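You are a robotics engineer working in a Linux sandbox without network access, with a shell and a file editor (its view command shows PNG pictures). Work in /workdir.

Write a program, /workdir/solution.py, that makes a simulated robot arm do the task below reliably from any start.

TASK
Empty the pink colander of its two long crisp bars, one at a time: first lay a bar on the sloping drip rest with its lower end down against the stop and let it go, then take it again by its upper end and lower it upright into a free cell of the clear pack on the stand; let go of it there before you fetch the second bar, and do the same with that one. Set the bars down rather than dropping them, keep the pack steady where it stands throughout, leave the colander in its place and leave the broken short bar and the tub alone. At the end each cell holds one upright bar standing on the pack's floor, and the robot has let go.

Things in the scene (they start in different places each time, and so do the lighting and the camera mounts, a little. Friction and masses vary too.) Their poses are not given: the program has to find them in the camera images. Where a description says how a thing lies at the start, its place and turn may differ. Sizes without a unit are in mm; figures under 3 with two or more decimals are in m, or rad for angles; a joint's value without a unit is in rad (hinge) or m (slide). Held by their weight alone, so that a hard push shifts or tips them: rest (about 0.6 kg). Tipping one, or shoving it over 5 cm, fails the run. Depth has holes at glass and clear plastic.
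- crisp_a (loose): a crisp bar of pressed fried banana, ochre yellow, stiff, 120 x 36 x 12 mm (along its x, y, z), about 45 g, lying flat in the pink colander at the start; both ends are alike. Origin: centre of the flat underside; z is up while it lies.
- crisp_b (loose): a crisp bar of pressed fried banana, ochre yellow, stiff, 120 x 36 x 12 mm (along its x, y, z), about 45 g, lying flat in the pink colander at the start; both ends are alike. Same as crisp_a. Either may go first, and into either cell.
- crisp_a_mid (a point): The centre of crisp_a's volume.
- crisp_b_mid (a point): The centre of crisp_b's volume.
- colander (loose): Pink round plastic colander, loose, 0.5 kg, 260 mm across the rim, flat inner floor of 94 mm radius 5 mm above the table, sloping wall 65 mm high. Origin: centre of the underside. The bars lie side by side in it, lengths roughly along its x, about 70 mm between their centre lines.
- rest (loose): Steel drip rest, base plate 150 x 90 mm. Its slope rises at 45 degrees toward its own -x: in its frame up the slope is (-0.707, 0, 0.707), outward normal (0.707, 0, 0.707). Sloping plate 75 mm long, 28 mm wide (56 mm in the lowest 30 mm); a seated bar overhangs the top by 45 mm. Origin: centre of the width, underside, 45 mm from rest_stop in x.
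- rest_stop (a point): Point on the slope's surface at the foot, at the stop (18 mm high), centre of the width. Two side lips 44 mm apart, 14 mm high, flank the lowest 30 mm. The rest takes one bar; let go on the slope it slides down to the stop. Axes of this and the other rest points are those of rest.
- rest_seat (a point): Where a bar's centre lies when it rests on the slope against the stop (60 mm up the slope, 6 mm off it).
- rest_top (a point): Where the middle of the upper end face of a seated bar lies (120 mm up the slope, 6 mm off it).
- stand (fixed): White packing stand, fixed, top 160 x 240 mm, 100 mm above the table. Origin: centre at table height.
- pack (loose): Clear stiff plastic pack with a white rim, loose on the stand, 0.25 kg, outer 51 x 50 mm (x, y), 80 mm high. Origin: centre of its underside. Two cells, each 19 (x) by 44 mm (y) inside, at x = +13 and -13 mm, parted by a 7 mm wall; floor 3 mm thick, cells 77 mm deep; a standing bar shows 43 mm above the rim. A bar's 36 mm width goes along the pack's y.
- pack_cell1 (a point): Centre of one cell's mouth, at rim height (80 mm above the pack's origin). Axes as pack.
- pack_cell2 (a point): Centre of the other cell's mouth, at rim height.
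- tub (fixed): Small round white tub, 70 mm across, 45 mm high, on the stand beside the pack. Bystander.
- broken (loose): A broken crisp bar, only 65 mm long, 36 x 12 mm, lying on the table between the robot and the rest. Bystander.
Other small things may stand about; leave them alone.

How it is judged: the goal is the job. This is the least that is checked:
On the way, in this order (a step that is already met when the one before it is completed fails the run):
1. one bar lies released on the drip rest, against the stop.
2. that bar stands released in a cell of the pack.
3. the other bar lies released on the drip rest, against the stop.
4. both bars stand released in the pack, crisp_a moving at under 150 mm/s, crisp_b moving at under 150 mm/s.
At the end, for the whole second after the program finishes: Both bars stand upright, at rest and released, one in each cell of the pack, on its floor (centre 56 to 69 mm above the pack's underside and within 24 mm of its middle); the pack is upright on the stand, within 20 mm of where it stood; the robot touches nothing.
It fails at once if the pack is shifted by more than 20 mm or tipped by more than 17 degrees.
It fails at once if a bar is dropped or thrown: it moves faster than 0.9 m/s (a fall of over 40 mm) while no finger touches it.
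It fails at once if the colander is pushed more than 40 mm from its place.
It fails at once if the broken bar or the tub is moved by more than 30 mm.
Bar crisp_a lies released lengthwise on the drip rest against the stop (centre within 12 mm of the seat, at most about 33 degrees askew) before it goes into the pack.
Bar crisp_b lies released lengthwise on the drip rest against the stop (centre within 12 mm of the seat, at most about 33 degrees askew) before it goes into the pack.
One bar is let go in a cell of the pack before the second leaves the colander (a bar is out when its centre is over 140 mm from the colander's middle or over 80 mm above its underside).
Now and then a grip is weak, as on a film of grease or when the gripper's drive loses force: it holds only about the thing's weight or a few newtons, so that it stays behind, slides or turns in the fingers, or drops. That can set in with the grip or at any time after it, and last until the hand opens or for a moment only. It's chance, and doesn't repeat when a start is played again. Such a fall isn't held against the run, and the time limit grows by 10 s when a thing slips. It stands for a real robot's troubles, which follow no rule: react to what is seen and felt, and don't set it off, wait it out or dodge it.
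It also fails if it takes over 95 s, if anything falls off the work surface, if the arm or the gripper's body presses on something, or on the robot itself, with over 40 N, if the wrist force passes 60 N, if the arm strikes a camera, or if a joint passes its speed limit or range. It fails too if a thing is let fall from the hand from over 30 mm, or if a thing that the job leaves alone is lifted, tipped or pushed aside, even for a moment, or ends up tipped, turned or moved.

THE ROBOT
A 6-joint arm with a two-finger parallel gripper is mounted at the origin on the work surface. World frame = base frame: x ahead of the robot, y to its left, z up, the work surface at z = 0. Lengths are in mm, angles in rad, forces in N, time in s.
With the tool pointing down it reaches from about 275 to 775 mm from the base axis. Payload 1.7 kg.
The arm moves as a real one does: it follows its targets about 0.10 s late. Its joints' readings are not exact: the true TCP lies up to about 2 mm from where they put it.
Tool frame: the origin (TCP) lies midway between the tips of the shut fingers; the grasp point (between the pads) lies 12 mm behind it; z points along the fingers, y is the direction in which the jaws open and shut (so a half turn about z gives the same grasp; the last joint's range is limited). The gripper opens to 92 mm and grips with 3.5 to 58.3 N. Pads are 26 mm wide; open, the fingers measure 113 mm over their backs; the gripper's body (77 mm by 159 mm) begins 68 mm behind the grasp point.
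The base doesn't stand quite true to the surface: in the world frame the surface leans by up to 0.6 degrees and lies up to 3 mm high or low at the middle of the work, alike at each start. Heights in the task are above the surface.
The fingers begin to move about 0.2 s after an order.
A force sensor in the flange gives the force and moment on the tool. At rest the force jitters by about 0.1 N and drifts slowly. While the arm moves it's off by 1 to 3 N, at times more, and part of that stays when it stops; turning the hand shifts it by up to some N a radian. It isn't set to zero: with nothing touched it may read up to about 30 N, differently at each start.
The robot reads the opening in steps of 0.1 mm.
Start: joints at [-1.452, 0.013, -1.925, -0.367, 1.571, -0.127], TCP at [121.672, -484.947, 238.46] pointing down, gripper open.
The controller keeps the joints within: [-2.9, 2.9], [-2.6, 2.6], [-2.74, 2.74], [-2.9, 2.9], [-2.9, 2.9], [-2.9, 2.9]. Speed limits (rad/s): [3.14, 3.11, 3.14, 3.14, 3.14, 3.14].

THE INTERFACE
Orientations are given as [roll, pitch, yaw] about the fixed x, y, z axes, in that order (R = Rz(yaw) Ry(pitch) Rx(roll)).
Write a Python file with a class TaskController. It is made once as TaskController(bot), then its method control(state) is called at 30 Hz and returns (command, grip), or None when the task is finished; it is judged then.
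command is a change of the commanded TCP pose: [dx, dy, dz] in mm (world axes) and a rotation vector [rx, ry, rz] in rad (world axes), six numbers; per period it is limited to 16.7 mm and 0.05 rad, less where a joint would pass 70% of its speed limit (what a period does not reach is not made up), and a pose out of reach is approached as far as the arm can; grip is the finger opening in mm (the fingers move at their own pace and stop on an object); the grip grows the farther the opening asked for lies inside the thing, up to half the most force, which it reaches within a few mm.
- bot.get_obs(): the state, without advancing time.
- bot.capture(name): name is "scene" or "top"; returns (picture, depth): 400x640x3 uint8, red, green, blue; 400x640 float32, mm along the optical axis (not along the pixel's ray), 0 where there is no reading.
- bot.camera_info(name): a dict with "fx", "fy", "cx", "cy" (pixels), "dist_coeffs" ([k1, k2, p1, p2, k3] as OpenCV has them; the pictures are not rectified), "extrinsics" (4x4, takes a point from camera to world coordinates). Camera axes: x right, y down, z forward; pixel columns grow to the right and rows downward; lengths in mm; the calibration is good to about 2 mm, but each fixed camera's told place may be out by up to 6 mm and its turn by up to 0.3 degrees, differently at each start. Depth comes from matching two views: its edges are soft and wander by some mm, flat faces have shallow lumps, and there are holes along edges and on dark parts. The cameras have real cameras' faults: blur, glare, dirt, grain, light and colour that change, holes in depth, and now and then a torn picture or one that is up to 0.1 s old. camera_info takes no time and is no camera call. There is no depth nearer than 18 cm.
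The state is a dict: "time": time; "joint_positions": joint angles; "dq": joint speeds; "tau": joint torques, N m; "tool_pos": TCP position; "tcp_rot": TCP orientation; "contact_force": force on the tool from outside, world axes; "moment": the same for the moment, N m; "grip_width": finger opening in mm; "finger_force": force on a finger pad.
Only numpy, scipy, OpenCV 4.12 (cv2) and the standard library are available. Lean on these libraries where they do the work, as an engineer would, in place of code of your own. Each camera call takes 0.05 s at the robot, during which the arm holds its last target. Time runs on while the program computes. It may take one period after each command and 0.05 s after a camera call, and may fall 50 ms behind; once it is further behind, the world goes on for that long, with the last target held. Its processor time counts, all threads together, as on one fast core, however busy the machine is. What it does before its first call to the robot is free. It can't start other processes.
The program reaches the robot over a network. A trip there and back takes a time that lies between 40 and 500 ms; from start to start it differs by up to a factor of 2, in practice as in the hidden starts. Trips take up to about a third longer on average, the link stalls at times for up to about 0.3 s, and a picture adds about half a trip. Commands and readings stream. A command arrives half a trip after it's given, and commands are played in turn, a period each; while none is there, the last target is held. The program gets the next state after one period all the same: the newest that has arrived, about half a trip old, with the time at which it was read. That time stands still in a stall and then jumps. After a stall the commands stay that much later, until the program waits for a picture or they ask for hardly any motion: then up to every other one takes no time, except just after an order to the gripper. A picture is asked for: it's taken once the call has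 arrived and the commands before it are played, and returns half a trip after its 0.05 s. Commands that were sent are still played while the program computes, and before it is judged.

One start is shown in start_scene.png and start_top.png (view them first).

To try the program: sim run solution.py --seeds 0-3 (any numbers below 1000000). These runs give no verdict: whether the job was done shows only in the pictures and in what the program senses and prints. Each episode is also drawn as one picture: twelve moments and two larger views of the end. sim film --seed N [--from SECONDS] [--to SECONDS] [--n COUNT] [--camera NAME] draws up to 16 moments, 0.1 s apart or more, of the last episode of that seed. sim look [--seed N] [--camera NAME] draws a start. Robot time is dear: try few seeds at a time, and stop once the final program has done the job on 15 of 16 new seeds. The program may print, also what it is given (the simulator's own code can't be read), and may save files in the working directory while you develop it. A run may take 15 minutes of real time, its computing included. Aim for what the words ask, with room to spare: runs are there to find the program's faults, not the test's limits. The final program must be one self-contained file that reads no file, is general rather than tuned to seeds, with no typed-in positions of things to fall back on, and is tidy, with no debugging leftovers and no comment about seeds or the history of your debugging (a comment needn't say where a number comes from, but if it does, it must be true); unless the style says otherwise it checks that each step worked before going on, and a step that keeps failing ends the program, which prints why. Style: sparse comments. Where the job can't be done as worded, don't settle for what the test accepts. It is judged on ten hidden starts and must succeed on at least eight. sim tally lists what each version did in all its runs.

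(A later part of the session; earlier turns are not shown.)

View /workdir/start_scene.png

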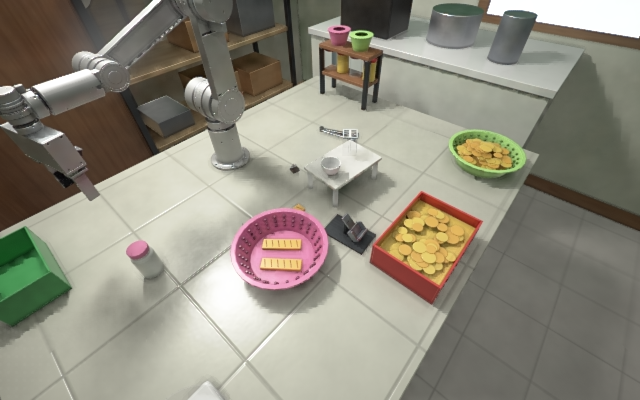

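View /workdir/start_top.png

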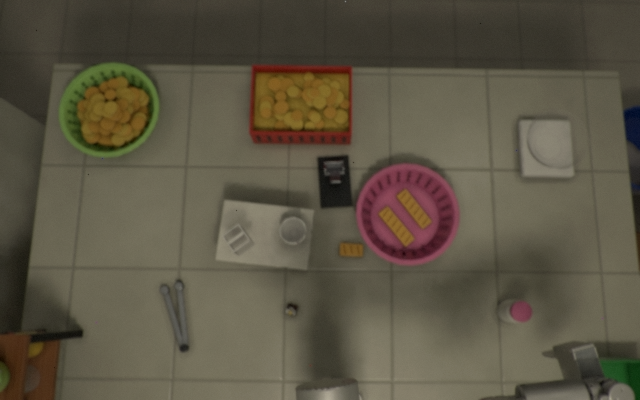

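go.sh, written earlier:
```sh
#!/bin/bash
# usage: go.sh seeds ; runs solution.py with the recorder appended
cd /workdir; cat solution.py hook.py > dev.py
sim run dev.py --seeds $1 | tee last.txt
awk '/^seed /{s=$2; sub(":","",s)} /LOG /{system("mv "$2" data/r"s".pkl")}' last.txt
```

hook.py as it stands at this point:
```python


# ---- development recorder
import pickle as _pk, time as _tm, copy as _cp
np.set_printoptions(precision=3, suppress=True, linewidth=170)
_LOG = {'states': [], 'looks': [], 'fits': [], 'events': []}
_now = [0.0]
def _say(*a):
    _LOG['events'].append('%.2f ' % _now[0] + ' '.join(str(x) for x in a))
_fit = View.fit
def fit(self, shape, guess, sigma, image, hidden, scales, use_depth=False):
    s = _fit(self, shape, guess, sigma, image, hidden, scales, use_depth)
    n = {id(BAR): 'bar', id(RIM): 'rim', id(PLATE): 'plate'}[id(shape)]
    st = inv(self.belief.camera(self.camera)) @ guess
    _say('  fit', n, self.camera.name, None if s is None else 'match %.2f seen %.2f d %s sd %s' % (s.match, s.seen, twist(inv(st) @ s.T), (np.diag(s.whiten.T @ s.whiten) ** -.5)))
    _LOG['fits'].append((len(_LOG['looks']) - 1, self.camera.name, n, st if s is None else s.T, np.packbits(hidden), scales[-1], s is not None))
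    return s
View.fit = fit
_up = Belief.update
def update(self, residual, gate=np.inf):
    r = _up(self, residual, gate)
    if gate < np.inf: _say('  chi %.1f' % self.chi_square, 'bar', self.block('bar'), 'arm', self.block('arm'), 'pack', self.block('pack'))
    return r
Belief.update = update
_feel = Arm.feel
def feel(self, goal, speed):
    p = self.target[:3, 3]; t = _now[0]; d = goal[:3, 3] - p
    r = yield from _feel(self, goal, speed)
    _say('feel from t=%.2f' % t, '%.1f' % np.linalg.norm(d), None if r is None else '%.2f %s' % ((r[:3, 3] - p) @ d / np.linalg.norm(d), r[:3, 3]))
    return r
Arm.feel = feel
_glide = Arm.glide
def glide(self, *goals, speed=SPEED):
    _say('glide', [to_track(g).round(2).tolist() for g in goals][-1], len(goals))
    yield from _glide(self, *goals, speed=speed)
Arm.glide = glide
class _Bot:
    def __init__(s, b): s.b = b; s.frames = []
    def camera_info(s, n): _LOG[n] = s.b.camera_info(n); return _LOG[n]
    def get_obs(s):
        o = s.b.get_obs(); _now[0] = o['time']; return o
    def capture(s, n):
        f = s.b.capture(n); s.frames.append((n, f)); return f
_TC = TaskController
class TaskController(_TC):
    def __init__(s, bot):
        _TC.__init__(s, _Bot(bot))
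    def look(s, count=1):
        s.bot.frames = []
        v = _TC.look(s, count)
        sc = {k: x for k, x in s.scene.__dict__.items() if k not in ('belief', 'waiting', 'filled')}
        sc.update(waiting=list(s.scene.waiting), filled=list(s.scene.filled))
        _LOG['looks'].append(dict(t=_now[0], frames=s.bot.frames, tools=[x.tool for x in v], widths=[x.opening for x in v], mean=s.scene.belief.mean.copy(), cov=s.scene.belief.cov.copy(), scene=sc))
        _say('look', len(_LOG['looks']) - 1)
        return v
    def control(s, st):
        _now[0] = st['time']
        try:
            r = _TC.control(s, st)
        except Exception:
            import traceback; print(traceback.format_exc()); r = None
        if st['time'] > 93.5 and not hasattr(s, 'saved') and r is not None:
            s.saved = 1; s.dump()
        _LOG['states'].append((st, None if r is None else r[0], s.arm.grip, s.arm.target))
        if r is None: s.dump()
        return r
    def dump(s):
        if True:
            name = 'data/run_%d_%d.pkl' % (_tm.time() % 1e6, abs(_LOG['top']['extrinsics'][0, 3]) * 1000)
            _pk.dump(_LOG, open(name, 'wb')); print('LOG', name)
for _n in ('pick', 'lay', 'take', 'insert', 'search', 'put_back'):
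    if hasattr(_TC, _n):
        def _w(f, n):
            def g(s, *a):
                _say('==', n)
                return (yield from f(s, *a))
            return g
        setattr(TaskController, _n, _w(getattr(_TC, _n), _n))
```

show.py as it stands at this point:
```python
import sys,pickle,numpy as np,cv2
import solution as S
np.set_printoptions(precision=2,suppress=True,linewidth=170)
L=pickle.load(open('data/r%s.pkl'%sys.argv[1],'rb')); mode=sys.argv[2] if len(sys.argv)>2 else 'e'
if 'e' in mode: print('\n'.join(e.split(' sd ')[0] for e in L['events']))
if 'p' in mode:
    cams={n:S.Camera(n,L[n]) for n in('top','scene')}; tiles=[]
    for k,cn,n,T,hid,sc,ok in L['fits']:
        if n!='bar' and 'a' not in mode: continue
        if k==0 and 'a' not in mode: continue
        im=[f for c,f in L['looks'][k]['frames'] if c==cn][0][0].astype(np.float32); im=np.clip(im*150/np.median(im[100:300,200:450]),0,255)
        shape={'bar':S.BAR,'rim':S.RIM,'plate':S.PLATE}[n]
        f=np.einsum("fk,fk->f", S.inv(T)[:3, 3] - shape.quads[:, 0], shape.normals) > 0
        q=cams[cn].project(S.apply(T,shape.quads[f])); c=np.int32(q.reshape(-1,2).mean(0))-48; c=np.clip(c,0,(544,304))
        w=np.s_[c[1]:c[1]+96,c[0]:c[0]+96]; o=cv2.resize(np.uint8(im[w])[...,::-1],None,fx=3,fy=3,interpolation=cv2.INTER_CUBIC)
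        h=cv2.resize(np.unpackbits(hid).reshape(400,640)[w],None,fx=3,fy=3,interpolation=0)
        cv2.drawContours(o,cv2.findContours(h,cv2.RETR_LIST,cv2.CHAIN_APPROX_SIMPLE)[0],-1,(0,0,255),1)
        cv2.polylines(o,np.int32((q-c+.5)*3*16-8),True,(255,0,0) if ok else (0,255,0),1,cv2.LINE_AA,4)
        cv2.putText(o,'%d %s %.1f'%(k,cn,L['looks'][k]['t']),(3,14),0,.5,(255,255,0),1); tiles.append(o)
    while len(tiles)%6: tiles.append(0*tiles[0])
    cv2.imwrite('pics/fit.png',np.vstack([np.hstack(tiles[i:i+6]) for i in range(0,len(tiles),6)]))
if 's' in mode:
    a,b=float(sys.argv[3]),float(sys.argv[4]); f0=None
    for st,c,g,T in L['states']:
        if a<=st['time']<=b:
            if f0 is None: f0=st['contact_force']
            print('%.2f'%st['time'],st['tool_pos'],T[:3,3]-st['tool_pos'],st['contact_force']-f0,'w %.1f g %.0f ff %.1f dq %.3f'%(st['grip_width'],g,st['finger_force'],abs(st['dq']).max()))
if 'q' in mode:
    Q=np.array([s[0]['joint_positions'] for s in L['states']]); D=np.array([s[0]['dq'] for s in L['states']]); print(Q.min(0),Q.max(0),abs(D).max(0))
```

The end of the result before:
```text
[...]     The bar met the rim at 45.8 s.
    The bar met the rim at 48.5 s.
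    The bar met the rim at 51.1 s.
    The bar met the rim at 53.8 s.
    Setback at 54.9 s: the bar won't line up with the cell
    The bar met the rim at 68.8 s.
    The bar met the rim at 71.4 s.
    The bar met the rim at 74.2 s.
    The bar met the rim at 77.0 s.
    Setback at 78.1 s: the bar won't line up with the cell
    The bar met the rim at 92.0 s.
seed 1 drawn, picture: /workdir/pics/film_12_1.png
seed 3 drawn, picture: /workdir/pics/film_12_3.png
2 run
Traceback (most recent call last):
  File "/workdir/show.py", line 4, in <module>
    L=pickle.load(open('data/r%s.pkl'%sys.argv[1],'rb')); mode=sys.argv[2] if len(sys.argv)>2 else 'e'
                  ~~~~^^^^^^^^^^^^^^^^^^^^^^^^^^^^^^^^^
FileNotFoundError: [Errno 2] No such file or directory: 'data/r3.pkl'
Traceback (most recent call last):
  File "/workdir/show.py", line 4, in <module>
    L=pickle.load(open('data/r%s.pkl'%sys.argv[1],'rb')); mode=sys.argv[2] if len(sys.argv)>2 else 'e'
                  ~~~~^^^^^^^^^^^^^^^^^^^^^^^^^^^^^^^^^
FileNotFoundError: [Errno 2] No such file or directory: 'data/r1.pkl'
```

```bash
cd /workdir; ls -la data | tail -5; rm data/run_*; sim film --seed 1 --from 44 --to 50 --n 6
```

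View /workdir/pics/film_12_1.png

```text
-rw-r--r-- 1 agent agent 17922394 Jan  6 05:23 s3.pkl
-rw-r--r-- 1 agent agent 17922394 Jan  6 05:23 s4.pkl
-rw-r--r-- 1 agent agent 17922394 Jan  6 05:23 s5.pkl
-rw-r--r-- 1 agent agent 17922394 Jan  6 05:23 s6.pkl
-rw-r--r-- 1 agent agent 17922394 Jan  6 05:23 s7.pkl
picture: /workdir/pics/part_0_1.png
```

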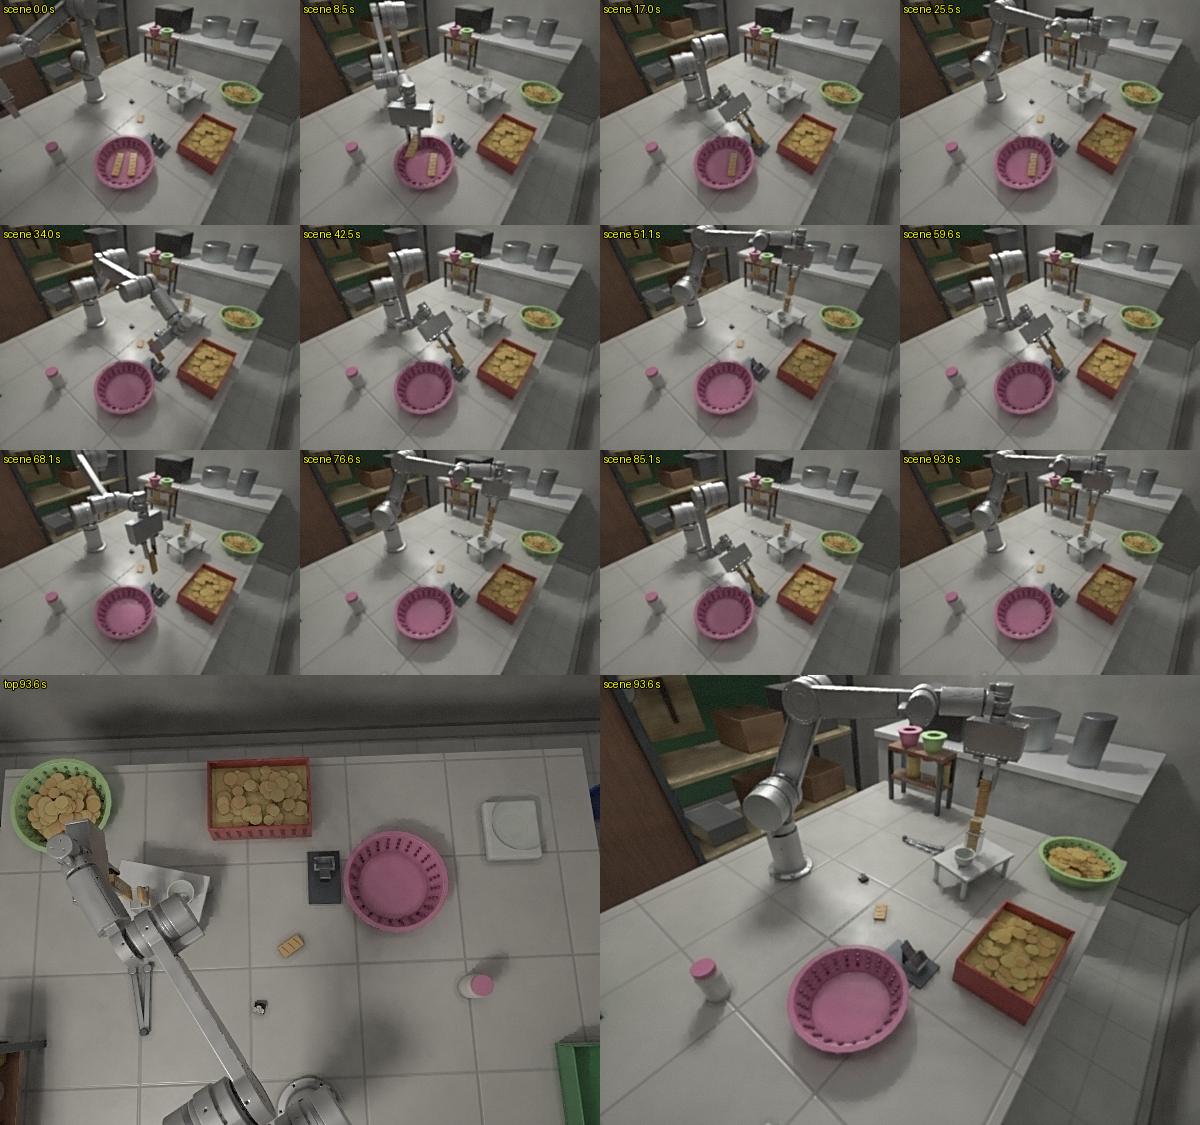

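```bash
cd /workdir; python3 - <<'E'
h=open('hook.py').read()
h=h.replace("s.frames.append((n, f))","s.frames.append((n, (f[0], np.uint16(np.clip(f[1] * 16, 0, 65535)))))")
h=h.replace("_pk.dump(_LOG, open(name, 'wb'))","_LOG['looks'] = [l if i < 19 or len(_LOG['looks']) < 22 else dict(l, frames=l['frames'] if i < 21 else []) for i, l in enumerate(_LOG['looks'])]\n            _pk.dump(_LOG, open(name, 'wb'))")
h=h.replace("""        if st['time'] > 93.5 and""","""        if st['time'] > _STOP: r = None
        if st['time'] > 93.5 and""").replace("_now = [0.0]","_now = [0.0]\n_STOP = 200")
open('hook.py','w').write(h)
E
sed -i 's|cat solution.py hook.py > dev.py|cat solution.py hook.py $3 > dev.py; sed -i "s/^_STOP = 200/_STOP = ${2:-200}/" dev.py|' go.sh
sed -i "s/        if n!='bar' and/        if not L['looks'][k]['frames']: continue\n&/" show.py
./go.sh 3 48; python3 show.py 3 epqa
```

```text
seed 3: ran (49.41 s, 1.66 s of it while the program computed)
  peaks (forces smoothed over 0.04 s; joint_speed as a share of its limit): {'wrist_N': 12.7, 'joint_speed': 0.65}
  printed:
    The bar met the rim at 46.2 s.
    LOG data/run_214492_266530.pkl
seed 3 drawn, picture: /workdir/pics/film_13_3.png
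1 run
0.82 look 0
0.82   fit plate top match 0.74 seen 0.61 d [ 0.699  2.689  0.074  0.001 -0.    -0.04 ]
0.82   chi 0.2 bar [0. 0. 0. 0. 0. 0.] arm [-0.  0.  0.] pack [0. 0. 0.]
0.82   fit plate scene match 0.78 seen 0.56 d [ 0.526 -0.214  0.065  0.004 -0.     0.011]
0.82   chi 0.7 bar [0. 0. 0. 0. 0. 0.] arm [-0.  0.  0.] pack [0. 0. 0.]
0.82   fit bar top match 0.92 seen 1.00 d [ 1.151  0.533 -0.52  -0.005  0.003  0.016]
0.82   fit bar scene match 0.90 seen 1.00 d [1.369 2.309 1.048 0.008 0.001 0.013]
0.82   chi 1.7 bar [ 0.662  1.302 -0.038 -0.    -0.     0.015] arm [-0.  0. -0.] pack [ 0. -0. -0.]
0.82   fit bar top match 0.93 seen 1.00 d [ 0.77   1.555 -0.055 -0.005  0.007 -0.024]
0.82   fit bar scene match 0.90 seen 1.00 d [ 0.566  1.841  0.069  0.008  0.003 -0.025]
0.82   chi 0.3 bar [ 0.573  1.525 -0.     0.     0.    -0.025] arm [-0.  0. -0.] pack [ 0. -0. -0.]
0.82   fit rim top match 0.56 seen 1.00 d [-2.247  1.242 -0.018 -0.001  0.016 -0.007]
0.82   chi 0.5 bar [ 0.675  2.115 -0.     0.     0.    -0.025] arm [-0. -0. -0.] pack [609.902 258.293   2.001]
0.82   fit rim scene match 0.86 seen 1.00 d [ 1.945 -0.662  0.239 -0.    -0.002  0.047]
0.82   chi 5.9 bar [ 0.567  1.978  0.018  0.     0.    -0.025] arm [-0.  0. -0.] pack [610.176 258.824   2.02 ]
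0.82   fit bar top match 0.92 seen 1.00 d [ 0.012  0.325 -0.557 -0.005  0.003  0.   ]
0.82   fit bar scene match 0.90 seen 1.00 d [ 0.859  0.676  1.339  0.008  0.    -0.001]
0.82   chi 0.1 bar [-0.046  0.258 -0.002  0.    -0.    -0.   ] arm [-0.  0. -0.] pack [610.158 258.81    2.02 ]
0.82 == pick
0.82 glide [519.87, -164.99, 31.56, -0.27, 0.0, -0.4] 3
4.61 feel from t=3.88 15.0 None
5.64 feel from t=4.61 14.0 10.14 [ 520.128 -165.16     6.42 ]
5.64   chi 4.3 bar [-0.055  0.372 -0.003  0.    -0.    -0.   ] arm [-0.001 -0.001  0.516] pack [610.18  258.931   2.02 ]
5.64 glide [519.93, -164.97, 8.22, -0.27, 0.0, -0.4] 1
6.45 glide [519.86, -165.0, 135.0, -0.27, 0.0, -0.4] 2
8.04 look 1
8.04   fit bar top match 0.93 seen 0.35 d [ 1.577  0.282  0.661 -0.001 -0.013 -0.002]
8.04   fit bar scene match 0.82 seen 0.75 d [-0.125  0.898  0.253  0.     0.013 -0.01 ]
8.04   chi 2.3 bar [ 0.57   0.011 -0.224  0.     0.008 -0.004] arm [-0.008 -0.081  0.538] pack [610.327 259.509   2.019]
8.04 == lay
8.04 glide [464.97, 39.18, 113.8, -0.13, -0.0, 0.39] 3
10.43 look 2
10.43   fit bar top None
10.43   fit bar scene match 0.88 seen 0.44 d [-0.068  0.581  2.5    0.001  0.011  0.   ]
10.43   chi 2.3 bar [ 1.688  0.003  0.275 -0.     0.004 -0.003] arm [-0.279 -0.21   0.52 ] pack [611.693 259.397   2.019]
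10.43 glide [457.67, 40.35, 85.2, -0.13, -0.0, 0.39] 2
12.05 feel from t=11.08 10.4 4.35 [457.67   40.134  80.777]
12.44 glide [469.59, 38.85, 93.96, -0.13, -0.0, 0.39] 1
12.88 == take
12.88 glide [449.4, 41.27, 124.26, -0.12, 0.0, -0.64] 2
14.83 look 3
14.83   fit bar top match 0.94 seen 0.16 d [ 0.023  1.031 -1.504  0.002 -0.016  0.   ]
14.83   fit bar scene match 0.87 seen 0.59 d [0.083 1.105 0.752 0.007 0.067 0.01 ]
14.83   chi 0.6 bar [ 0.153  0.927  0.848  0.     0.036 -0.007] arm [-0.271 -0.198  0.521] pack [611.704 259.407   2.019]
14.83 glide [442.54, 41.04, 85.93, -0.12, 0.01, -0.67] 1
16.41 glide [451.01, 39.67, 139.33, -0.12, 0.01, -0.67] 2
17.78 look 4
17.78   fit bar top match 0.91 seen 0.72 d [-0.188  1.411 -0.853  0.001 -0.007 -0.005]
17.78   fit bar scene match 0.87 seen 0.75 d [-1.69   1.094  0.765  0.006  0.001  0.001]
17.78   chi 4.4 bar [-1.036  0.163  0.218  0.001  0.008  0.001] arm [-0.415 -0.731  0.645] pack [611.909 259.78    2.019]
17.78 == insert
17.78 glide [605.45, 273.0, 318.44, -1.12, 0.0, 0.16] 2
20.88 look 5
20.88   fit bar top None
20.88   fit bar scene match 0.87 seen 0.86 d [-0.29  -1.685  1.246 -0.002 -0.048 -0.002]
20.88   chi 4.1 bar [-1.947  0.116  0.904  0.    -0.008 -0.   ] arm [ 0.006 -0.663  0.782] pack [610.758 260.023   2.019]
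20.88 glide [604.08, 273.02, 270.34, -1.12, 0.0, 0.14] 2
22.49 feel from t=21.73 12.0 None
22.49 glide [604.27, 273.15, 192.84, -1.12, 0.0, 0.14] 1
24.15 feel from t=23.48 10.5 4.32 [604.531 273.043 188.523]
24.52 glide [604.28, 273.15, 265.0, -1.12, 0.0, 0.14] 1
25.64 look 6
25.64   fit bar top None
25.64   fit bar scene match 0.58 seen 1.00 d [ 1.099 -1.336 -0.023 -0.034 -0.069 -0.003]
25.64   chi 1.4 bar [ 0.943 -1.255 -0.272 -0.024 -0.058 -0.002] arm [-0.058 -0.679  0.778] pack [610.651 260.025   2.019]
25.64   fit bar top match 0.93 seen 1.00 d [-0.095  1.668 -0.544 -0.005  0.007  0.003]
25.64   fit bar scene match 0.90 seen 1.00 d [-0.419  1.611  0.28   0.008  0.002  0.004]
25.64   chi 0.2 bar [-0.357  1.57   0.039  0.     0.     0.003] arm [-0.063 -0.695  0.781] pack [610.642 260.015   2.019]
25.64 == pick
25.64 glide [490.65, -228.87, 24.65, -0.24, 0.0, -0.2] 3
28.91 feel from t=28.18 15.0 None
29.34 feel from t=28.91 5.0 None
29.88 glide [490.64, -228.88, 135.0, -0.24, 0.0, -0.2] 2
31.45 look 7
31.45   fit bar top match 0.92 seen 0.28 d [ 0.112 -0.643  0.049  0.001  0.002 -0.001]
31.45   fit bar scene match 0.84 seen 0.84 d [ 1.93  -0.537 -0.447 -0.005 -0.022 -0.001]
31.45   chi 2.2 bar [ 0.522 -0.085  0.521 -0.    -0.011 -0.   ] arm [ 0.089 -0.319  0.587] pack [610.689 259.975   2.019]
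31.45 == lay
31.45 glide [453.07, 41.23, 122.72, -0.12, 0.0, 0.57] 3
33.80 look 8
33.80   fit bar top None
33.80   fit bar scene match 0.87 seen 0.45 d [0.019 0.566 0.493 0.002 0.025 0.   ]
33.80   chi 0.4 bar [ 0.525 -0.075  0.657 -0.    -0.011 -0.   ] arm [ 0.03  -0.399  0.571] pack [610.705 259.997   2.019]
33.80 glide [444.89, 42.42, 93.15, -0.12, 0.0, 0.57] 2
35.72 feel from t=34.47 10.4 8.21 [444.14   42.288  84.947]
36.13 glide [456.17, 41.0, 98.11, -0.12, 0.0, 0.57] 1
36.57 == take
36.57 glide [448.07, 42.03, 124.17, -0.12, 0.0, -0.64] 2
38.84 look 9
38.84   fit bar top match 0.92 seen 0.15 d [ 0.076  1.637 -2.852  0.009 -0.02   0.008]
38.84   fit bar scene match 0.87 seen 0.58 d [ 0.327  1.362 -0.03  -0.015  0.067  0.017]
38.84   chi 0.7 bar [ 0.33   1.447 -0.338 -0.018  0.031 -0.003] arm [ 0.031 -0.382  0.572] pack [610.679 260.024   2.019]
38.84   fit rim top match 0.48 seen 0.49 d [-3.505  5.182 -0.112 -0.    -0.    -0.02 ]
38.84   chi 21.5 bar [ 0.449  1.37  -0.14  -0.019  0.032 -0.002] arm [ 0.004 -0.374  0.56 ] pack [609.287 256.197   2.001]
38.84   fit rim scene None
38.84 glide [442.17, 41.31, 86.48, -0.11, -0.01, -0.67] 1
40.29 glide [450.99, 40.87, 139.84, -0.11, -0.01, -0.67] 2
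41.67 look 10
41.67   fit bar top match 0.90 seen 0.70 d [-1.714  0.722 -0.748  0.003  0.003 -0.005]
41.67   fit bar scene match 0.88 seen 0.76 d [-1.763  0.431  1.284  0.006  0.005  0.001]
41.67   chi 2.7 bar [-1.152  0.099  0.496  0.     0.007  0.001] arm [-0.229 -0.797  0.705] pack [609.268 256.219   2.001]
41.67 == insert
41.67 glide [613.76, 245.68, 318.29, -1.14, 0.0, 0.16] 2
44.77 look 11
44.77   fit bar top None
44.77   fit bar scene match 0.81 seen 0.70 d [ 0.264 -0.657  0.415  0.001 -0.01   0.   ]
44.77   chi 0.6 bar [-1.283  0.055  0.603 -0.     0.005  0.   ] arm [ 0.111 -0.784  0.646] pack [609.219 256.254   2.001]
44.77 glide [613.43, 245.69, 271.27, -1.14, 0.0, 0.16] 2
46.16 feel from t=45.62 12.0 5.04 [613.507 245.497 266.228]
46.16 glide [613.3, 245.61, 318.27, -1.14, 0.0, 0.16] 1
47.23 look 12
47.23   fit rim top None
47.23   fit rim scene None
47.48 look 13
47.48   fit bar top None
47.48   fit bar scene match 0.81 seen 0.70 d [ 0.963 -0.286  1.059  0.    -0.026 -0.003]
47.48   chi 0.8 bar [-1.161  0.043  0.473 -0.     0.002 -0.   ] arm [ 0.24  -0.788  0.456] pack [609.216 256.271   2.001]
47.48 glide [613.18, 245.91, 271.62, -1.14, 0.0, 0.15] 2
[-1.45 -0.23 -2.6  -2.64  1.51 -0.34] [ 0.28  1.02 -1.06  0.3   1.73  1.4 ] [0.97 1.58 1.47 2.05 0.31 1.68]
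```

View /workdir/pics/fit.png

```bash
cd /workdir; python3 show.py 3 s 11.0 12.6 | awk 'NR%2==0';echo; python3 show.py 3 s 34.4 36.3 | awk 'NR%2==0'; echo; python3 show.py 3 s 21.5 24.7 | awk 'NR%2==0'
```

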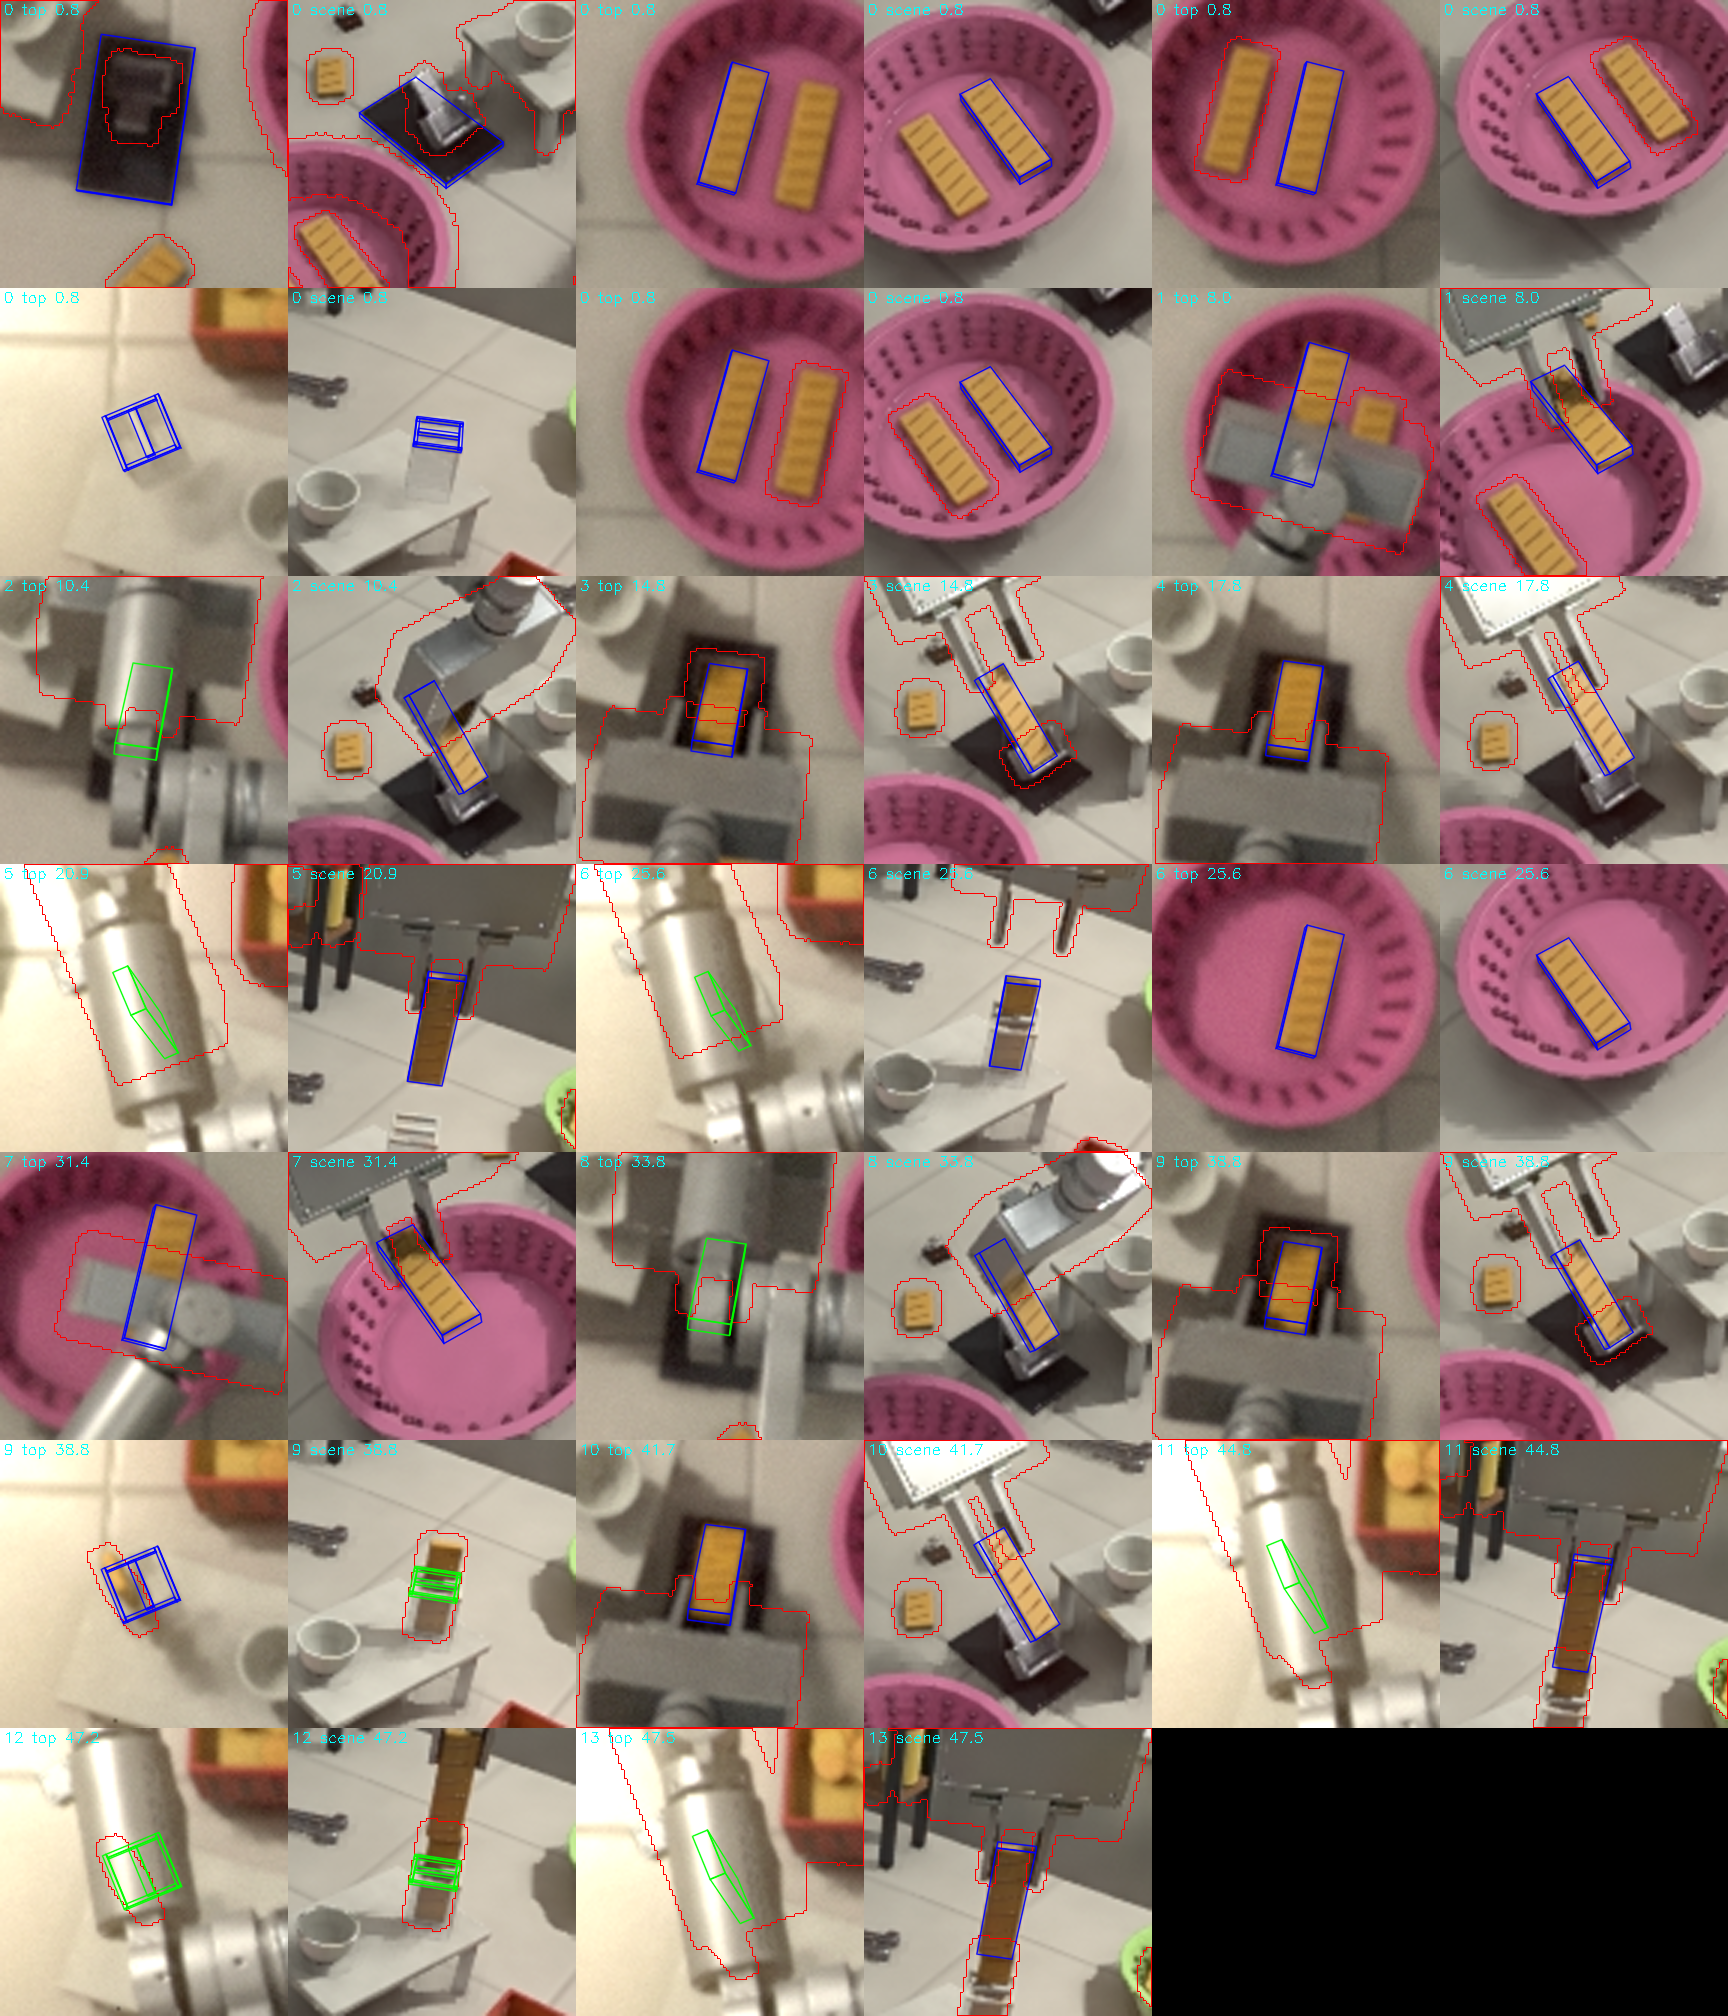

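```text
11.05 [461.51  39.54  90.31] [-3.82  0.81 -5.09] [-1.71  0.07  1.26] w 35.5 g 26 ff 29.1 dq 0.229
11.08 [460.03  39.74  88.4 ] [-2.36  0.61 -3.2 ] [-0.64  0.67 -0.17] w 35.5 g 26 ff 29.1 dq 0.215
11.18 [456.44  40.18  84.27] [1.14 0.19 0.44] [-1.04  0.83  0.47] w 35.5 g 26 ff 29.1 dq 0.078
11.25 [456.16  40.23  83.81] [1.32 0.14 0.31] [-1.56  0.13  0.37] w 35.5 g 26 ff 29.1 dq 0.020
11.32 [456.49  40.21  83.94] [ 0.89  0.18 -0.4 ] [-1.78 -0.38 -0.17] w 35.5 g 26 ff 29.1 dq 0.017
11.38 [456.89  40.18  84.07] [ 0.39  0.22 -1.13] [-1.49  0.1   0.43] w 35.5 g 26 ff 29.1 dq 0.026
11.45 [457.44  40.15  84.27] [-0.25  0.27 -1.92] [-1.9   0.64  0.03] w 35.5 g 26 ff 29.1 dq 0.031
11.51 [457.92  40.12  84.44] [-0.83  0.31 -2.68] [-1.66  0.21 -0.16] w 35.5 g 26 ff 29.1 dq 0.029
11.58 [458.18  40.11  84.39] [-1.2   0.34 -3.22] [-2.01  0.2   0.29] w 35.5 g 26 ff 29.1 dq 0.028
11.65 [458.04  40.11  84.07] [-1.15  0.34 -3.5 ] [-1.6   0.22  0.37] w 35.5 g 26 ff 29.1 dq 0.029
11.72 [457.86  40.12  83.73] [-1.05  0.34 -3.62] [-1.97  0.29  0.12] w 35.5 g 26 ff 29.1 dq 0.030
11.78 [457.73  40.13  83.18] [-1.01  0.34 -3.59] [-2.16 -0.35  0.36] w 35.5 g 26 ff 29.1 dq 0.028
11.85 [457.48  40.15  82.3 ] [-0.86  0.34 -3.29] [-1.24  0.03  0.03] w 35.5 g 26 ff 29.1 dq 0.027
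11.91 [457.26  40.16  81.51] [-0.74  0.35 -3.1 ] [-0.09  0.11  0.99] w 35.5 g 26 ff 29.1 dq 0.034
11.98 [457.58  40.14  80.99] [-1.16  0.38 -3.18] [0.48 0.21 2.12] w 35.5 g 26 ff 29.1 dq 0.032
12.05 [457.76  40.13  80.56] [-0.77  0.31  0.65] [ 0.32 -0.32  3.45] w 35.5 g 58 ff 29.1 dq 0.036
12.12 [457.89  40.14  80.09] [-0.89  0.3   1.11] [ 1.11 -0.07  4.18] w 35.5 g 58 ff 29.1 dq 0.027
12.18 [457.63  40.17  79.78] [-0.64  0.27  1.43] [1.12 0.05 3.01] w 35.5 g 58 ff 29.1 dq 0.036
12.24 [456.48  40.25  79.4 ] [0.51 0.19 1.81] [ 0.66 -0.53  3.46] w 35.5 g 58 ff 29.1 dq 0.074
12.31 [455.57  40.31  79.1 ] [1.43 0.14 2.1 ] [ 0.38 -0.28  2.73] w 35.5 g 58 ff 29.1 dq 0.025
12.38 [455.19  40.33  78.99] [1.8  0.11 2.21] [-1.09 -0.13  1.7 ] w 41.4 g 58 ff 0.0 dq 0.022
12.44 [455.    40.34  78.96] [2.03 0.1  2.29] [-1.31 -0.43  1.3 ] w 52.2 g 58 ff 0.0 dq 0.006
12.52 [455.44  40.32  79.52] [2.55 0.   2.69] [-1.52 -0.01  0.8 ] w 56.8 g 58 ff 0.0 dq 0.014
12.58 [456.    40.28  80.24] [ 4.65 -0.3   4.66] [-0.8   0.58  0.31] w 57.7 g 58 ff 0.0 dq 0.013

34.43 [446.2   41.93  94.66] [-1.31  0.49 -1.51] [-0.31  0.12  0.43] w 35.7 g 26 ff 29.1 dq 0.216
34.50 [443.51  42.24  91.54] [1.28 0.19 1.01] [ 0.3   0.52 -0.97] w 35.7 g 26 ff 29.1 dq 0.114
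34.57 [442.87  42.33  90.94] [1.82 0.12 1.03] [ 0.81  0.11 -0.81] w 35.7 g 26 ff 29.1 dq 0.028
34.63 [443.65  42.28  91.62] [ 0.94  0.18 -0.25] [ 0.79  0.32 -0.29] w 35.7 g 26 ff 29.1 dq 0.031
34.70 [444.32  42.24  92.03] [ 0.17  0.23 -1.25] [0.84 0.38 0.06] w 35.7 g 26 ff 29.1 dq 0.026
34.77 [444.85  42.21  92.14] [-0.46  0.28 -1.95] [ 0.25  0.75 -0.25] w 35.7 g 26 ff 29.1 dq 0.026
34.83 [445.22  42.19  92.1 ] [-0.93  0.32 -2.5 ] [ 0.72  0.7  -0.03] w 35.7 g 26 ff 29.1 dq 0.026
34.90 [445.14  42.19  91.76] [-0.95  0.33 -2.75] [ 0.73  0.38 -0.01] w 35.7 g 26 ff 29.1 dq 0.026
34.97 [444.9   42.2   91.31] [-0.81  0.33 -2.89] [ 0.55  0.35 -0.28] w 35.7 g 26 ff 29.1 dq 0.028
35.03 [444.76  42.21  90.92] [-0.77  0.33 -3.09] [ 0.09  0.19 -0.8 ] w 35.7 g 26 ff 29.1 dq 0.031
35.10 [444.73  42.22  90.6 ] [-0.84  0.34 -3.37] [-0.08  0.38  0.01] w 35.7 g 26 ff 29.1 dq 0.028
35.17 [444.74  42.21  90.32] [-0.95  0.36 -3.64] [ 0.12  0.25 -0.37] w 35.7 g 26 ff 29.1 dq 0.029
35.23 [444.74  42.21  89.96] [-1.    0.36 -3.63] [0.28 0.2  0.34] w 35.7 g 26 ff 29.1 dq 0.028
35.30 [444.52  42.23  89.03] [-0.88  0.36 -3.29] [-0.15  0.47  0.61] w 35.7 g 26 ff 29.1 dq 0.025
35.37 [444.17  42.28  88.05] [-0.63  0.32 -2.9 ] [1.16 0.47 0.86] w 35.7 g 26 ff 29.1 dq 0.023
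35.43 [443.93  42.3   87.22] [-0.49  0.31 -2.66] [0.13 0.49 0.59] w 35.7 g 26 ff 29.1 dq 0.026
35.49 [443.82  42.31  86.58] [-0.48  0.32 -2.6 ] [ 0.05 -0.06  0.9 ] w 35.7 g 26 ff 29.1 dq 0.027
35.56 [443.69  42.32  85.87] [-0.45  0.33 -2.49] [0.83 0.4  0.87] w 35.7 g 26 ff 29.1 dq 0.028
35.63 [443.94  42.3   85.34] [-0.78  0.35 -2.45] [ 1.96 -0.45  1.7 ] w 35.7 g 26 ff 29.1 dq 0.035
35.70 [444.14  42.29  84.95] [-0.57  0.31  0.41] [ 2.35 -0.29  3.56] w 35.7 g 26 ff 29.2 dq 0.032
35.75 [444.21  42.29  84.69] [-0.64  0.31  0.66] [-0.16 -0.54 11.06] w 35.7 g 58 ff 29.2 dq 0.007
35.83 [444.21  42.29  84.66] [-0.64  0.31  0.7 ] [-1.29  0.04 14.24] w 35.7 g 58 ff 29.2 dq 0.001
35.90 [444.19  42.29  84.69] [-0.61  0.31  0.66] [1.8  0.03 9.16] w 35.7 g 58 ff 29.2 dq 0.010
35.96 [444.17  42.29  84.73] [-0.6   0.31  0.62] [ 3.19 -0.19  5.82] w 35.7 g 58 ff 29.2 dq 0.002
36.03 [443.76  42.32  84.59] [-0.19  0.28  0.76] [0.34 0.47 0.44] w 38.8 g 58 ff 0.0 dq 0.054
36.10 [443.04  42.37  84.5 ] [0.53 0.23 0.85] [0.71 0.56 0.69] w 51.3 g 58 ff 0.0 dq 0.015
36.17 [442.87  42.38  84.47] [1.03 0.18 1.22] [0.01 0.35 0.34] w 56.4 g 58 ff 0.0 dq 0.007
36.22 [442.77  42.38  84.45] [ 2.92 -0.05  3.04] [-0.04  0.32  0.32] w 57.4 g 58 ff 0.0 dq 0.010
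36.30 [442.56  42.39  84.45] [ 6.52 -0.5   6.49] [0.11 0.55 0.52] w 57.9 g 58 ff 0.0 dq 0.023

21.56 [604.05 273.07 290.39] [  0.03  -0.05 -18.95] [-0.77  0.54  0.41] w 35.9 g 26 ff 29.1 dq 0.374
21.62 [603.75 272.95 283.57] [  0.33   0.08 -13.21] [0.37 0.41 0.31] w 35.9 g 26 ff 29.1 dq 0.324
21.69 [603.34 272.8  277.67] [ 0.74  0.22 -7.32] [0.49 0.94 0.22] w 35.9 g 26 ff 29.1 dq 0.198
21.76 [603.18 272.72 273.66] [ 0.91  0.3  -4.52] [ 0.16  0.32 -0.27] w 35.9 g 26 ff 29.1 dq 0.072
21.82 [603.44 272.78 272.33] [ 0.65  0.24 -4.39] [0.56 0.84 0.79] w 35.9 g 26 ff 29.1 dq 0.025
21.89 [603.95 272.92 271.88] [ 0.14  0.11 -5.14] [ 0.44  0.45 -0.04] w 35.9 g 26 ff 29.1 dq 0.042
21.96 [604.52 273.08 271.58] [-0.43 -0.05 -6.  ] [-0.32  0.32  0.13] w 35.9 g 26 ff 29.1 dq 0.059
22.02 [604.58 273.09 270.22] [-0.48 -0.05 -5.79] [ 0.38  0.7  -0.32] w 35.9 g 26 ff 29.1 dq 0.055
22.09 [604.32 273.   268.22] [-0.22  0.03 -5.  ] [-0.08  0.33 -0.85] w 35.9 g 26 ff 29.1 dq 0.058
22.16 [604.13 272.94 266.38] [-0.02  0.09 -4.36] [ 0.42 -0.07 -0.98] w 35.9 g 26 ff 29.1 dq 0.052
22.23 [604.1  272.94 264.97] [ 0.    0.1  -4.15] [0.01 0.42 0.4 ] w 35.9 g 26 ff 29.1 dq 0.059
22.29 [604.12 272.95 263.74] [-0.01  0.09 -4.11] [0.37 1.24 0.63] w 35.9 g 26 ff 29.1 dq 0.053
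22.36 [604.13 272.95 262.52] [-0.01  0.09 -4.1 ] [-0.61  1.03  0.82] w 35.9 g 26 ff 29.1 dq 0.053
22.43 [604.11 272.95 261.27] [ 0.    0.09 -2.93] [-0.45  1.16  0.31] w 35.9 g 26 ff 29.1 dq 0.052
22.49 [604.1  272.95 260.01] [ 0.01  0.09 -1.7 ] [-0.6   0.52  0.4 ] w 35.9 g 26 ff 29.1 dq 0.052
22.55 [604.02 272.92 259.01] [ 0.1   0.13 -1.51] [0.13 0.36 0.14] w 35.9 g 26 ff 29.1 dq 0.026
22.62 [603.92 272.89 258.47] [ 0.2   0.16 -3.54] [-0.08  0.66 -0.36] w 35.9 g 26 ff 29.1 dq 0.002
22.69 [604.07 272.93 258.58] [ 0.06  0.12 -8.25] [-0.31  0.45  0.48] w 35.9 g 26 ff 29.1 dq 0.030
22.76 [604.41 273.04 258.2 ] [ -0.27   0.03 -14.05] [0.6  0.88 0.59] w 35.9 g 26 ff 29.1 dq 0.098
22.82 [604.69 273.12 255.87] [ -0.53  -0.04 -18.38] [-0.4   0.68  0.9 ] w 35.9 g 26 ff 29.1 dq 0.178
22.89 [604.65 273.1  250.91] [ -0.47  -0.01 -20.09] [-0.28  0.76  1.  ] w 35.9 g 26 ff 29.1 dq 0.246
22.96 [604.31 273.   243.89] [ -0.12   0.09 -19.74] [0.12 0.19 1.07] w 35.9 g 26 ff 29.1 dq 0.278
23.02 [603.91 272.88 236.22] [  0.3    0.23 -18.73] [ 0.99  0.46 -0.16] w 35.9 g 26 ff 29.1 dq 0.283
23.08 [603.76 272.82 229.88] [  0.46   0.3  -19.05] [-0.61  0.95 -0.14] w 35.9 g 26 ff 29.1 dq 0.286
23.14 [603.83 272.85 224.07] [  0.41   0.28 -19.83] [ 0.1   0.65 -0.07] w 35.9 g 26 ff 29.1 dq 0.288
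23.23 [604.05 272.91 216.16] [  0.21   0.23 -17.52] [0.53 1.35 0.48] w 35.9 g 26 ff 29.1 dq 0.282
23.29 [604.16 272.94 209.77] [  0.1    0.21 -14.88] [ 0.19  0.97 -0.15] w 35.9 g 26 ff 29.1 dq 0.277
23.36 [604.12 272.92 203.34] [  0.15   0.23 -10.18] [0.62 0.3  0.49] w 35.9 g 26 ff 29.1 dq 0.245
23.42 [603.92 272.86 198.26] [ 0.35  0.28 -5.42] [ 0.31  0.84 -0.66] w 35.9 g 26 ff 29.1 dq 0.184
23.48 [603.71 272.8  194.12] [ 0.56  0.35 -1.65] [ 0.46  1.61 -0.48] w 35.9 g 26 ff 29.1 dq 0.105
23.56 [603.77 272.82 192.36] [ 0.5   0.33 -0.62] [-0.36  1.14 -0.41] w 35.9 g 26 ff 29.1 dq 0.035
23.62 [604.06 272.9  192.55] [ 0.21  0.24 -1.54] [ 0.49  0.98 -0.56] w 35.9 g 26 ff 29.1 dq 0.021
23.69 [604.41 273.   192.86] [-0.13  0.15 -2.58] [-0.46  0.87 -0.12] w 35.9 g 26 ff 29.1 dq 0.029
23.75 [604.64 273.08 192.97] [-0.36  0.08 -3.43] [-0.37  1.25  0.05] w 35.9 g 26 ff 29.1 dq 0.032
23.82 [604.67 273.08 192.47] [-0.39  0.07 -3.66] [-0.23  1.26  0.76] w 35.9 g 26 ff 29.1 dq 0.030
23.89 [604.52 273.04 191.44] [-0.24  0.11 -3.36] [0.17 1.36 0.42] w 35.9 g 26 ff 29.1 dq 0.029
23.96 [604.39 272.99 190.31] [-0.1   0.16 -2.96] [0.17 0.78 0.33] w 35.9 g 26 ff 29.1 dq 0.029
24.02 [604.31 272.98 189.31] [-0.03  0.18 -2.71] [0.56 1.13 0.47] w 35.9 g 26 ff 29.1 dq 0.029
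24.08 [604.3  272.97 188.59] [-0.01  0.19 -2.71] [0.76 0.83 0.09] w 35.9 g 26 ff 29.1 dq 0.033
24.15 [604.68 273.09 188.56] [-0.4   0.06  0.27] [-1.09  0.55  2.66] w 35.9 g 54 ff 29.1 dq 0.031
24.23 [604.99 273.18 188.52] [-0.71 -0.03  0.31] [-2.68  0.3   6.64] w 35.9 g 54 ff 29.1 dq 0.027
24.29 [605.02 273.19 188.52] [-0.74 -0.03  0.3 ] [-2.58  0.46  6.46] w 35.9 g 54 ff 29.1 dq 0.001
24.34 [604.97 273.18 188.51] [-0.69 -0.03  0.31] [-1.13  1.03  7.46] w 35.9 g 54 ff 29.1 dq 0.006
24.43 [604.95 273.17 188.53] [-0.67 -0.02  0.29] [-0.74  1.19  6.71] w 35.9 g 54 ff 29.1 dq 0.002
24.49 [604.37 272.98 187.92] [-0.09  0.17  0.91] [0.19 0.34 0.86] w 44.8 g 54 ff 0.0 dq 0.037
24.56 [604.06 272.89 187.61] [0.22 0.26 1.76] [0.3  0.64 0.31] w 51.8 g 54 ff 0.0 dq 0.008
24.62 [603.94 272.86 187.53] [0.34 0.29 5.2 ] [0.35 0.42 0.37] w 53.4 g 54 ff 0.0 dq 0.011
24.69 [603.74 272.8  187.35] [ 0.53  0.35 12.99] [0.23 0.51 0.71] w 53.8 g 54 ff 0.0 dq 0.025
```

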